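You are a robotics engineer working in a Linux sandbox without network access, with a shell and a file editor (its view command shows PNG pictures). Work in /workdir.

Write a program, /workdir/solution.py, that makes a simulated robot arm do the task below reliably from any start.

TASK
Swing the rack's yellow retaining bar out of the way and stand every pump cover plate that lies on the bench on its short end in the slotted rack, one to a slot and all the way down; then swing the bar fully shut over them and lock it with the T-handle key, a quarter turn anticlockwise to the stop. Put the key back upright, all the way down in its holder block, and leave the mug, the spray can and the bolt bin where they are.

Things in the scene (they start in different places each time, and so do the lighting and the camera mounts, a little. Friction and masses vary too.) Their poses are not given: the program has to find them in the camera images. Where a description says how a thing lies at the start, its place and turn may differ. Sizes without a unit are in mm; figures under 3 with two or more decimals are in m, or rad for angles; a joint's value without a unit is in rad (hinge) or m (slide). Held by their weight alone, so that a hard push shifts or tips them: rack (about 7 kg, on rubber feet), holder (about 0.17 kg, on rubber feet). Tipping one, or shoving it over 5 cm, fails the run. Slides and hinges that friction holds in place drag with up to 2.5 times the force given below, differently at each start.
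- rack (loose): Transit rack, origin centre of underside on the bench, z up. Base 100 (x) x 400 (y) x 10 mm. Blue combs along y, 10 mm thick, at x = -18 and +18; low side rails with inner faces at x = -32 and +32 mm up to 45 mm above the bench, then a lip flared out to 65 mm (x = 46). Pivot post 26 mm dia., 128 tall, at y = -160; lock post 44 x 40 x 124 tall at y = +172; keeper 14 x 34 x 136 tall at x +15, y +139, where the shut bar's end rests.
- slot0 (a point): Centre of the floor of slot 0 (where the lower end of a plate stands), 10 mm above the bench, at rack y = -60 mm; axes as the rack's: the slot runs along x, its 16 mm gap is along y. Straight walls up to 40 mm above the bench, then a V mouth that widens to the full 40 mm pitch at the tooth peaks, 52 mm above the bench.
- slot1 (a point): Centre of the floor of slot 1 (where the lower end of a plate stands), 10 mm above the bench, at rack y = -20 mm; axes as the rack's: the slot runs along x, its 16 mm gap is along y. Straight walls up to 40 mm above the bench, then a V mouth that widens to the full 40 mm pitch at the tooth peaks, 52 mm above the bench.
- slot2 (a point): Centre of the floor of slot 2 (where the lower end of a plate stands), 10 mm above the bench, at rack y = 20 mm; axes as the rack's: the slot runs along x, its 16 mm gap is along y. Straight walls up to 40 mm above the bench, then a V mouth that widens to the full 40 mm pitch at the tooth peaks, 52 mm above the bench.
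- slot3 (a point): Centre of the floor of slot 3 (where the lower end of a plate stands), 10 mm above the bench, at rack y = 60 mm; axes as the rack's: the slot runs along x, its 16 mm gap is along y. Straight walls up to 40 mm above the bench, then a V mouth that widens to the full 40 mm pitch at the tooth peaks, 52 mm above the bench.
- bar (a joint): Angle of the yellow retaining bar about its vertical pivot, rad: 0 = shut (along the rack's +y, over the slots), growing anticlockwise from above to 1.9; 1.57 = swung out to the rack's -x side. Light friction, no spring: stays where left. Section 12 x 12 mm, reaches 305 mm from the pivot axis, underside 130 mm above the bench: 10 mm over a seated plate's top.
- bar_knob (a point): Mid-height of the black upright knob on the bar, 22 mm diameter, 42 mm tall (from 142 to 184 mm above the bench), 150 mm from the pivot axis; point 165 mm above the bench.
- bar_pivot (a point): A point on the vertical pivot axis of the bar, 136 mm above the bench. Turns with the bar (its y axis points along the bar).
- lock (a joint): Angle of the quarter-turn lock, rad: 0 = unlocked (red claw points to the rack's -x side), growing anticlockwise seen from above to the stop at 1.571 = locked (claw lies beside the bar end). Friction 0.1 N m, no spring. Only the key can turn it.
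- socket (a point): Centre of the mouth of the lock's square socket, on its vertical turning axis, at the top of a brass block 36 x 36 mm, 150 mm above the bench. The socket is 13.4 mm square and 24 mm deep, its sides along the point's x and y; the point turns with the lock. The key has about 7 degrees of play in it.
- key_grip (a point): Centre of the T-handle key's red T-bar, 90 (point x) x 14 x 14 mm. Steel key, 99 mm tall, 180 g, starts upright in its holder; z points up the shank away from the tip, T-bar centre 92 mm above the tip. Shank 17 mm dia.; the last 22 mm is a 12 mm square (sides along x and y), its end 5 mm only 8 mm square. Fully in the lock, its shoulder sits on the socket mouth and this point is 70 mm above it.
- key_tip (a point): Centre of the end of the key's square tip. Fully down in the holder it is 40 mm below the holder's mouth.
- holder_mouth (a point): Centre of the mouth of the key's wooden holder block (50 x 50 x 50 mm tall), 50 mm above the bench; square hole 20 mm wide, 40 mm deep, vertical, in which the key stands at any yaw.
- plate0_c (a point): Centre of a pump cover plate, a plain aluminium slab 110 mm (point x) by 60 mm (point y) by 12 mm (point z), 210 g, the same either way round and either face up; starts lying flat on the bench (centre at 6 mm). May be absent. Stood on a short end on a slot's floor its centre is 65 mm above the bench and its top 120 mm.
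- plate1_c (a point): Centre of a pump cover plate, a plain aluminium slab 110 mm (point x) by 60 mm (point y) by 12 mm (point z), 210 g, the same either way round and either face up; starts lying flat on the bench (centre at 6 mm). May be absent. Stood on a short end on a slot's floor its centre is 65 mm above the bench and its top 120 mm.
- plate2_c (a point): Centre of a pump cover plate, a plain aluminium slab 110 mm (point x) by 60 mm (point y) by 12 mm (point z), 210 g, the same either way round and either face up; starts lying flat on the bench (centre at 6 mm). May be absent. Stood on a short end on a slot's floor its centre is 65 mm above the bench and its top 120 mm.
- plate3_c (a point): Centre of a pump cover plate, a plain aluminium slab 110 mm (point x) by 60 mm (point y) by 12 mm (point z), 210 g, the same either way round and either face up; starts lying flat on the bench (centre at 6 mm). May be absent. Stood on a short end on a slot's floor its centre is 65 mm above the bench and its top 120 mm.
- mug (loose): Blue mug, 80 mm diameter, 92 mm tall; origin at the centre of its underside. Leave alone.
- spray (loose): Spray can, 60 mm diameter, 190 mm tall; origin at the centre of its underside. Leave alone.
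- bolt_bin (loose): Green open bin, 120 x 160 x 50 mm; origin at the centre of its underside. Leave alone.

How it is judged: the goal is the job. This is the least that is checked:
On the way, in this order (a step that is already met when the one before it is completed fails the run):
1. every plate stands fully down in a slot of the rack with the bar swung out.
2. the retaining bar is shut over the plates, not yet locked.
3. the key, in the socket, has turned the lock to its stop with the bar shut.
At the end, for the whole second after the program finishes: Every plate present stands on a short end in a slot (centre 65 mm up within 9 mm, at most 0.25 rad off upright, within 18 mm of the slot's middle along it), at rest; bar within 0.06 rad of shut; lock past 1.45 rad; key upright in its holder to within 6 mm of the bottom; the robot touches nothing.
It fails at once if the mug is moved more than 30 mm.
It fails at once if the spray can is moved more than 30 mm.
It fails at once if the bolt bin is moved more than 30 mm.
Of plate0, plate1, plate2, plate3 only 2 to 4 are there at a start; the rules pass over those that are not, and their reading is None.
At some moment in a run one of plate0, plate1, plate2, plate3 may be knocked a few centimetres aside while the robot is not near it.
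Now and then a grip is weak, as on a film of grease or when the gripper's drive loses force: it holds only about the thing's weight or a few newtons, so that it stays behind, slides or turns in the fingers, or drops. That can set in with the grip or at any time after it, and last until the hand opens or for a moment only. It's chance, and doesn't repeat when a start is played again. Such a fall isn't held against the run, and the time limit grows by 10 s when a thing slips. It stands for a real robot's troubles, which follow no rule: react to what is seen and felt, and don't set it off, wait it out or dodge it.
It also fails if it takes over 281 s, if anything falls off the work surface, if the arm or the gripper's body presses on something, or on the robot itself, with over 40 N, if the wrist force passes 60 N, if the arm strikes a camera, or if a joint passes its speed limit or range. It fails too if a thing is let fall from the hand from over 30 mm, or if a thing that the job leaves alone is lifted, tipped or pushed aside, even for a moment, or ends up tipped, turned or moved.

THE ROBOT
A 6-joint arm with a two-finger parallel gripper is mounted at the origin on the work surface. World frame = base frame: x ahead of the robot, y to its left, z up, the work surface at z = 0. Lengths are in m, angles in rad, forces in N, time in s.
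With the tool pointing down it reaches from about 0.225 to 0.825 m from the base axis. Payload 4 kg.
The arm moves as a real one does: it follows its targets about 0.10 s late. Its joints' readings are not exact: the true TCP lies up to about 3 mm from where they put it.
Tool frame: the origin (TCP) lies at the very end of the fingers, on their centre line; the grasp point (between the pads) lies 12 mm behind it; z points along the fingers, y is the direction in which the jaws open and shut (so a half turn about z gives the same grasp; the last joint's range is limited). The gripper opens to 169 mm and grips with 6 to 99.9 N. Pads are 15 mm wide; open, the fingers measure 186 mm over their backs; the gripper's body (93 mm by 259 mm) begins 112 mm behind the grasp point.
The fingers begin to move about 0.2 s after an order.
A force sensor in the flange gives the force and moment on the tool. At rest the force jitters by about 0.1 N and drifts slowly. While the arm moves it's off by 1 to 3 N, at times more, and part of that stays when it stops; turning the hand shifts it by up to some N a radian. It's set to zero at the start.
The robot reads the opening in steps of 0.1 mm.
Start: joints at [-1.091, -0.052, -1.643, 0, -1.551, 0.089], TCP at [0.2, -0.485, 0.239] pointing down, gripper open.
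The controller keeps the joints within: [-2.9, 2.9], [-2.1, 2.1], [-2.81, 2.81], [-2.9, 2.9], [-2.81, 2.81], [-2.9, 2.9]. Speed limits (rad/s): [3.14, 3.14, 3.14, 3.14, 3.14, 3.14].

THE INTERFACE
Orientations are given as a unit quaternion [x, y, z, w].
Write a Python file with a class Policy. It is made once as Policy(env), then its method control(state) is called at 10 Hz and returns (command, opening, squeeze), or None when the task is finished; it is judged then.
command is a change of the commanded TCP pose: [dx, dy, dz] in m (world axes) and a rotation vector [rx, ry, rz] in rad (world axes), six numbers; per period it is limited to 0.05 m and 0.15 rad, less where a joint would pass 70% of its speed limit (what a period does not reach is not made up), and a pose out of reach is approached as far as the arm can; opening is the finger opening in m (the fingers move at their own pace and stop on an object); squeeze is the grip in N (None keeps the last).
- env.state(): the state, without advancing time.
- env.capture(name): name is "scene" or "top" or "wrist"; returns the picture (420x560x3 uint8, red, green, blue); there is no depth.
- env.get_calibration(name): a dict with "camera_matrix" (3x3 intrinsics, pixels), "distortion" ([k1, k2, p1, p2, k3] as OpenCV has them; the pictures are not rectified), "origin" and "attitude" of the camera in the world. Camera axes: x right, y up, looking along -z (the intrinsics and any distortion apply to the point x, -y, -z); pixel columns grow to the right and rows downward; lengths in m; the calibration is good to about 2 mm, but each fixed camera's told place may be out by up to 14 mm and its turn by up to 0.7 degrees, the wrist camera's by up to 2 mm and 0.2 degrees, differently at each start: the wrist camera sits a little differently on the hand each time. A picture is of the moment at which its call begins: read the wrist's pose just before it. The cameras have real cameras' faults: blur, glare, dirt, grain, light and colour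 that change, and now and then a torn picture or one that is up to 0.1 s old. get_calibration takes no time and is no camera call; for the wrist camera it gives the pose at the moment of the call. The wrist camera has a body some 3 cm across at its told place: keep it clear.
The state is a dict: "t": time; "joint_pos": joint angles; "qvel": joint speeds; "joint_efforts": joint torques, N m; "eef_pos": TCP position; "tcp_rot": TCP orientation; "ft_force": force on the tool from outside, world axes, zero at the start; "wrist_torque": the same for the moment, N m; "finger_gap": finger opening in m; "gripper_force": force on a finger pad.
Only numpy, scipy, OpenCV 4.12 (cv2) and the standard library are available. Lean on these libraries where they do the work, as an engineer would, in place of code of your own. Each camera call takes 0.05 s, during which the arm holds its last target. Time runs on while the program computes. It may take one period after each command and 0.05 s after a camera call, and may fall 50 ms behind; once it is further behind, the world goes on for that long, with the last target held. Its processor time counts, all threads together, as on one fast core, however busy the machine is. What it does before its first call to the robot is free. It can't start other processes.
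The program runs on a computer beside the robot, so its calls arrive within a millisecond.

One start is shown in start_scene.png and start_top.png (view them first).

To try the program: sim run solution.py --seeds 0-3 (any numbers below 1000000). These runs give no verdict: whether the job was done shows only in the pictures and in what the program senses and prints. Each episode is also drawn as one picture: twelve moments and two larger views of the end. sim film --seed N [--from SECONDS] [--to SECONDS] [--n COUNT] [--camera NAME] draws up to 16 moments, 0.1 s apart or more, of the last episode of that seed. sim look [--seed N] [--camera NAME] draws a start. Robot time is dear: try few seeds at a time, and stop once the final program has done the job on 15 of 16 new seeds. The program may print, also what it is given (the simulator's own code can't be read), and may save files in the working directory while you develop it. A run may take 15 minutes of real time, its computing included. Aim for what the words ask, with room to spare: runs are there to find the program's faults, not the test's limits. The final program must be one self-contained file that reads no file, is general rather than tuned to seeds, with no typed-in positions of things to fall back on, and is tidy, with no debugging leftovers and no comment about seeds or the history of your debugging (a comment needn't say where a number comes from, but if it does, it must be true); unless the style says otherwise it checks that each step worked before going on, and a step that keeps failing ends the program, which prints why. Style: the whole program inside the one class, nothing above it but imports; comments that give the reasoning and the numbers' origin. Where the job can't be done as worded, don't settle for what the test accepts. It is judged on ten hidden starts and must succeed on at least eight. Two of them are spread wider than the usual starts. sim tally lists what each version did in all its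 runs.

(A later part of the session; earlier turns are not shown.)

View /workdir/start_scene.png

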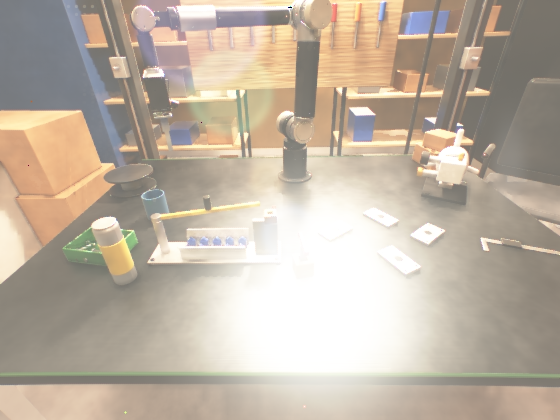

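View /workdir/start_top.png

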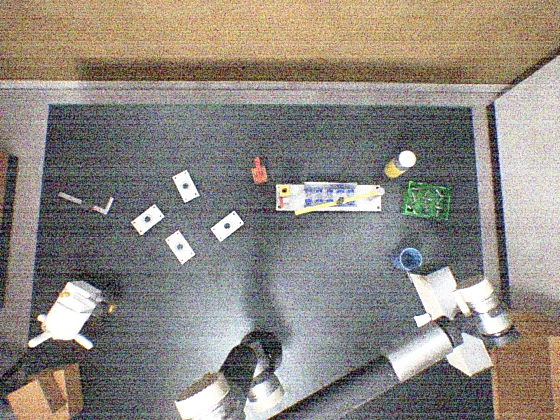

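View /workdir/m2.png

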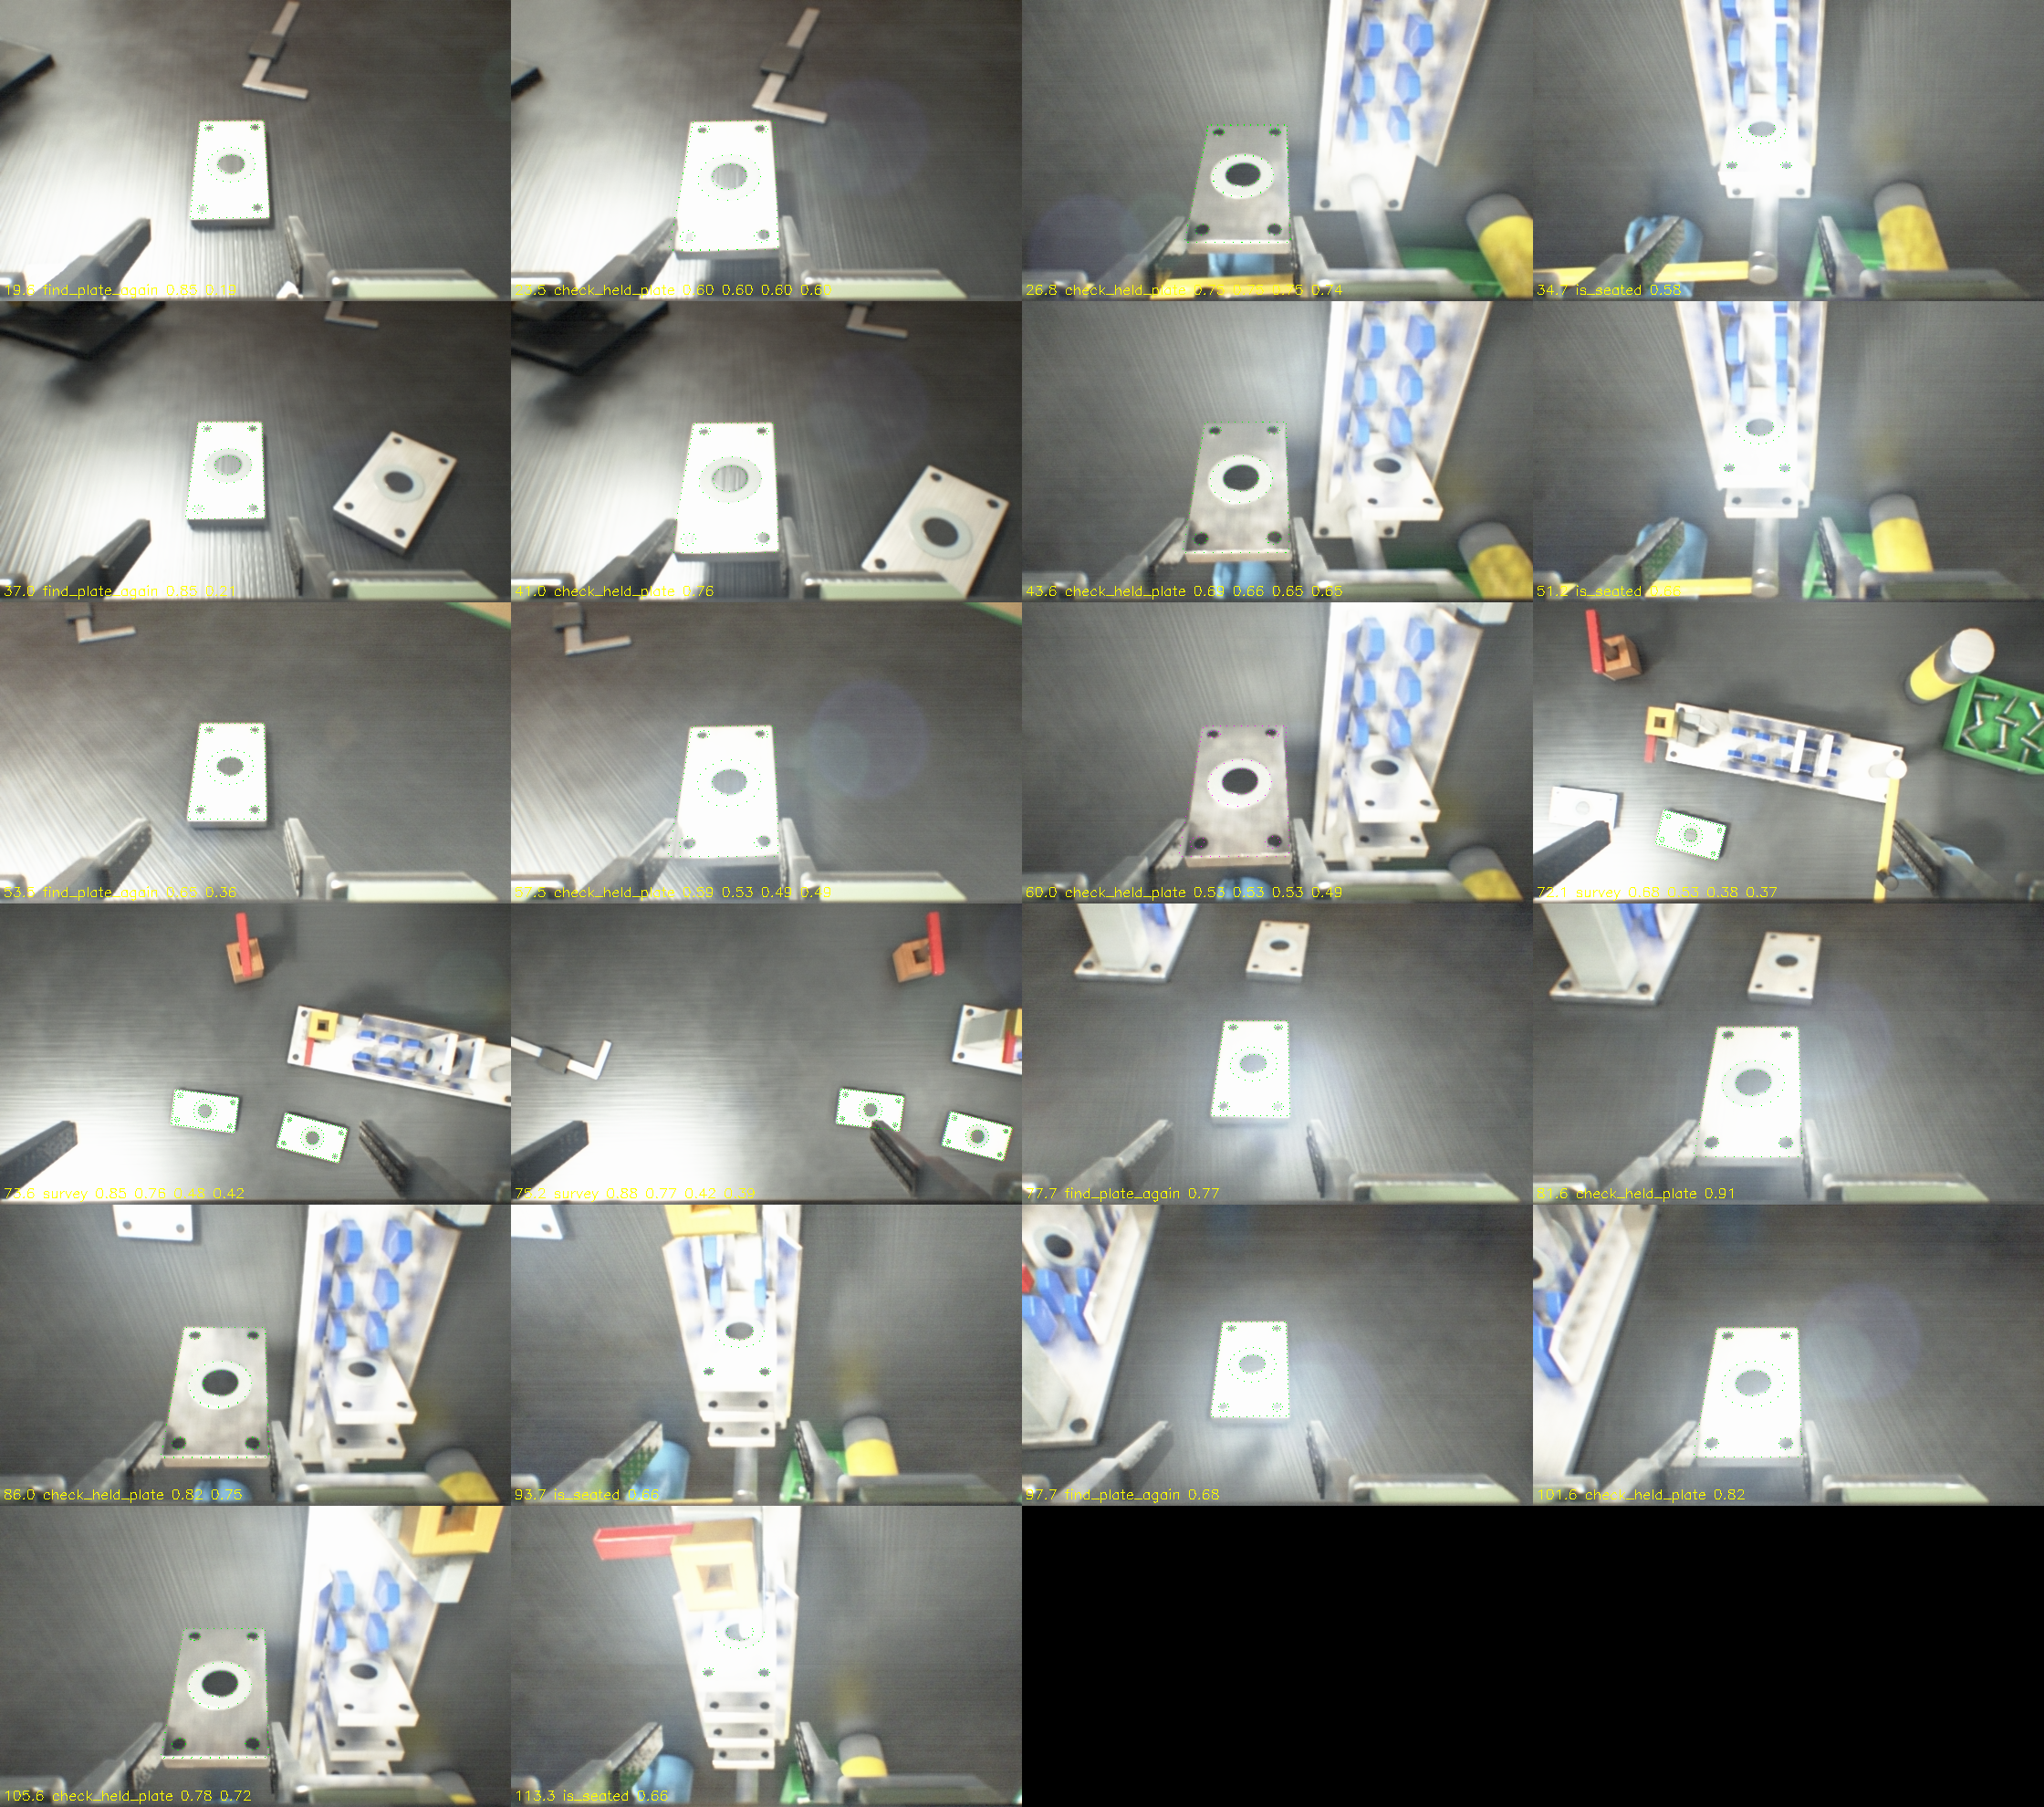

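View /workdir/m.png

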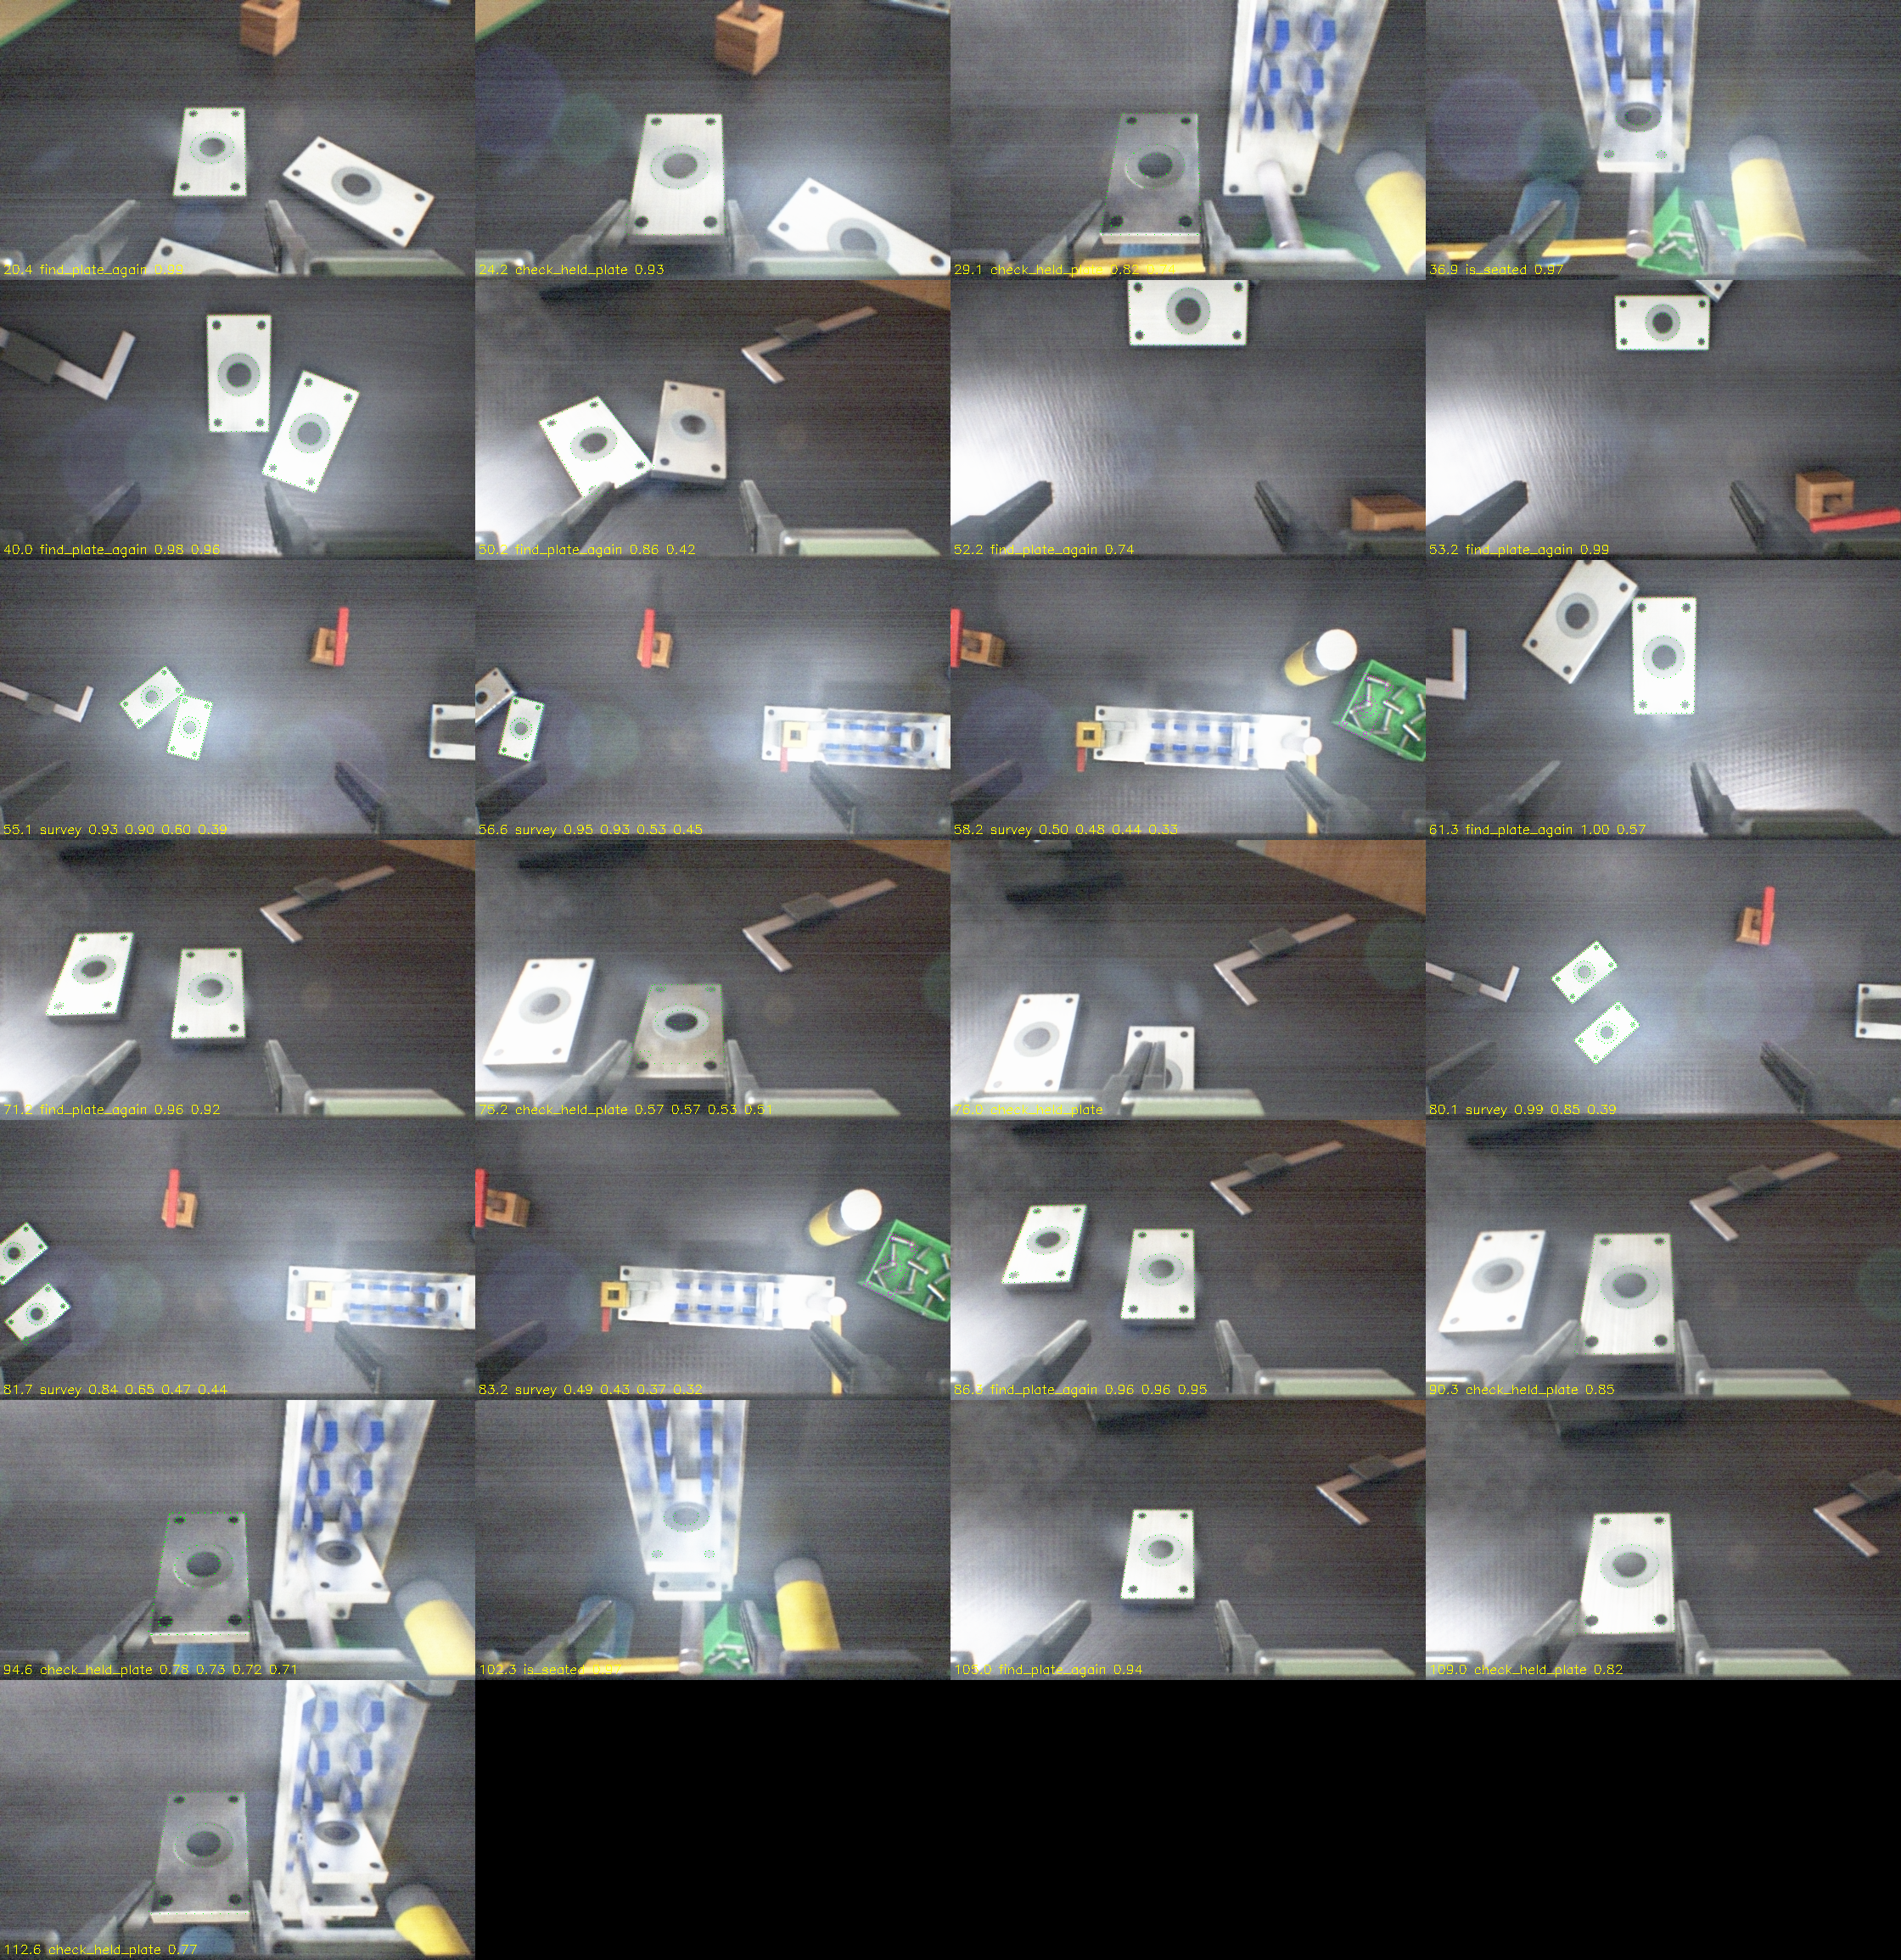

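```bash
cd /workdir; cat > z.py <<'E'
import pickle,sys,cv2,numpy as np
out=[]
for a in sys.argv[1:]:
    id,t=a.split(':');L,V,F,rack,me=pickle.load(open(f'd/r_{id}.pkl','rb'))
    i=min(range(len(V)),key=lambda i:abs(V[i]['t']-float(t)));f=max([f for f in F if f[0]==i],key=lambda f:f[2])
    c=f[1].mean(0).astype(int);x0,y0=max(c[0]-80,0),max(c[1]-90,0)
    im=cv2.resize(V[i]['im'][y0:y0+180,x0:x0+160,::-1],None,fx=4,fy=4,interpolation=cv2.INTER_CUBIC)
    for p in f[1]: cv2.circle(im,tuple(((p-[x0,y0]+.5)*4-.5).round().astype(int).tolist()),2,(0,0,255),-1)
    out.append(im)
while len(out)%3: out.append(out[0]*0)
cv2.imwrite('m.png',np.vstack([np.hstack(out[i:i+3]) for i in range(0,len(out),3)]))
E
python3 z.py 369032:53.5 369032:57.5 369032:60 369032:26.8 369032:34.7 369032:86
```

View /workdir/m.png

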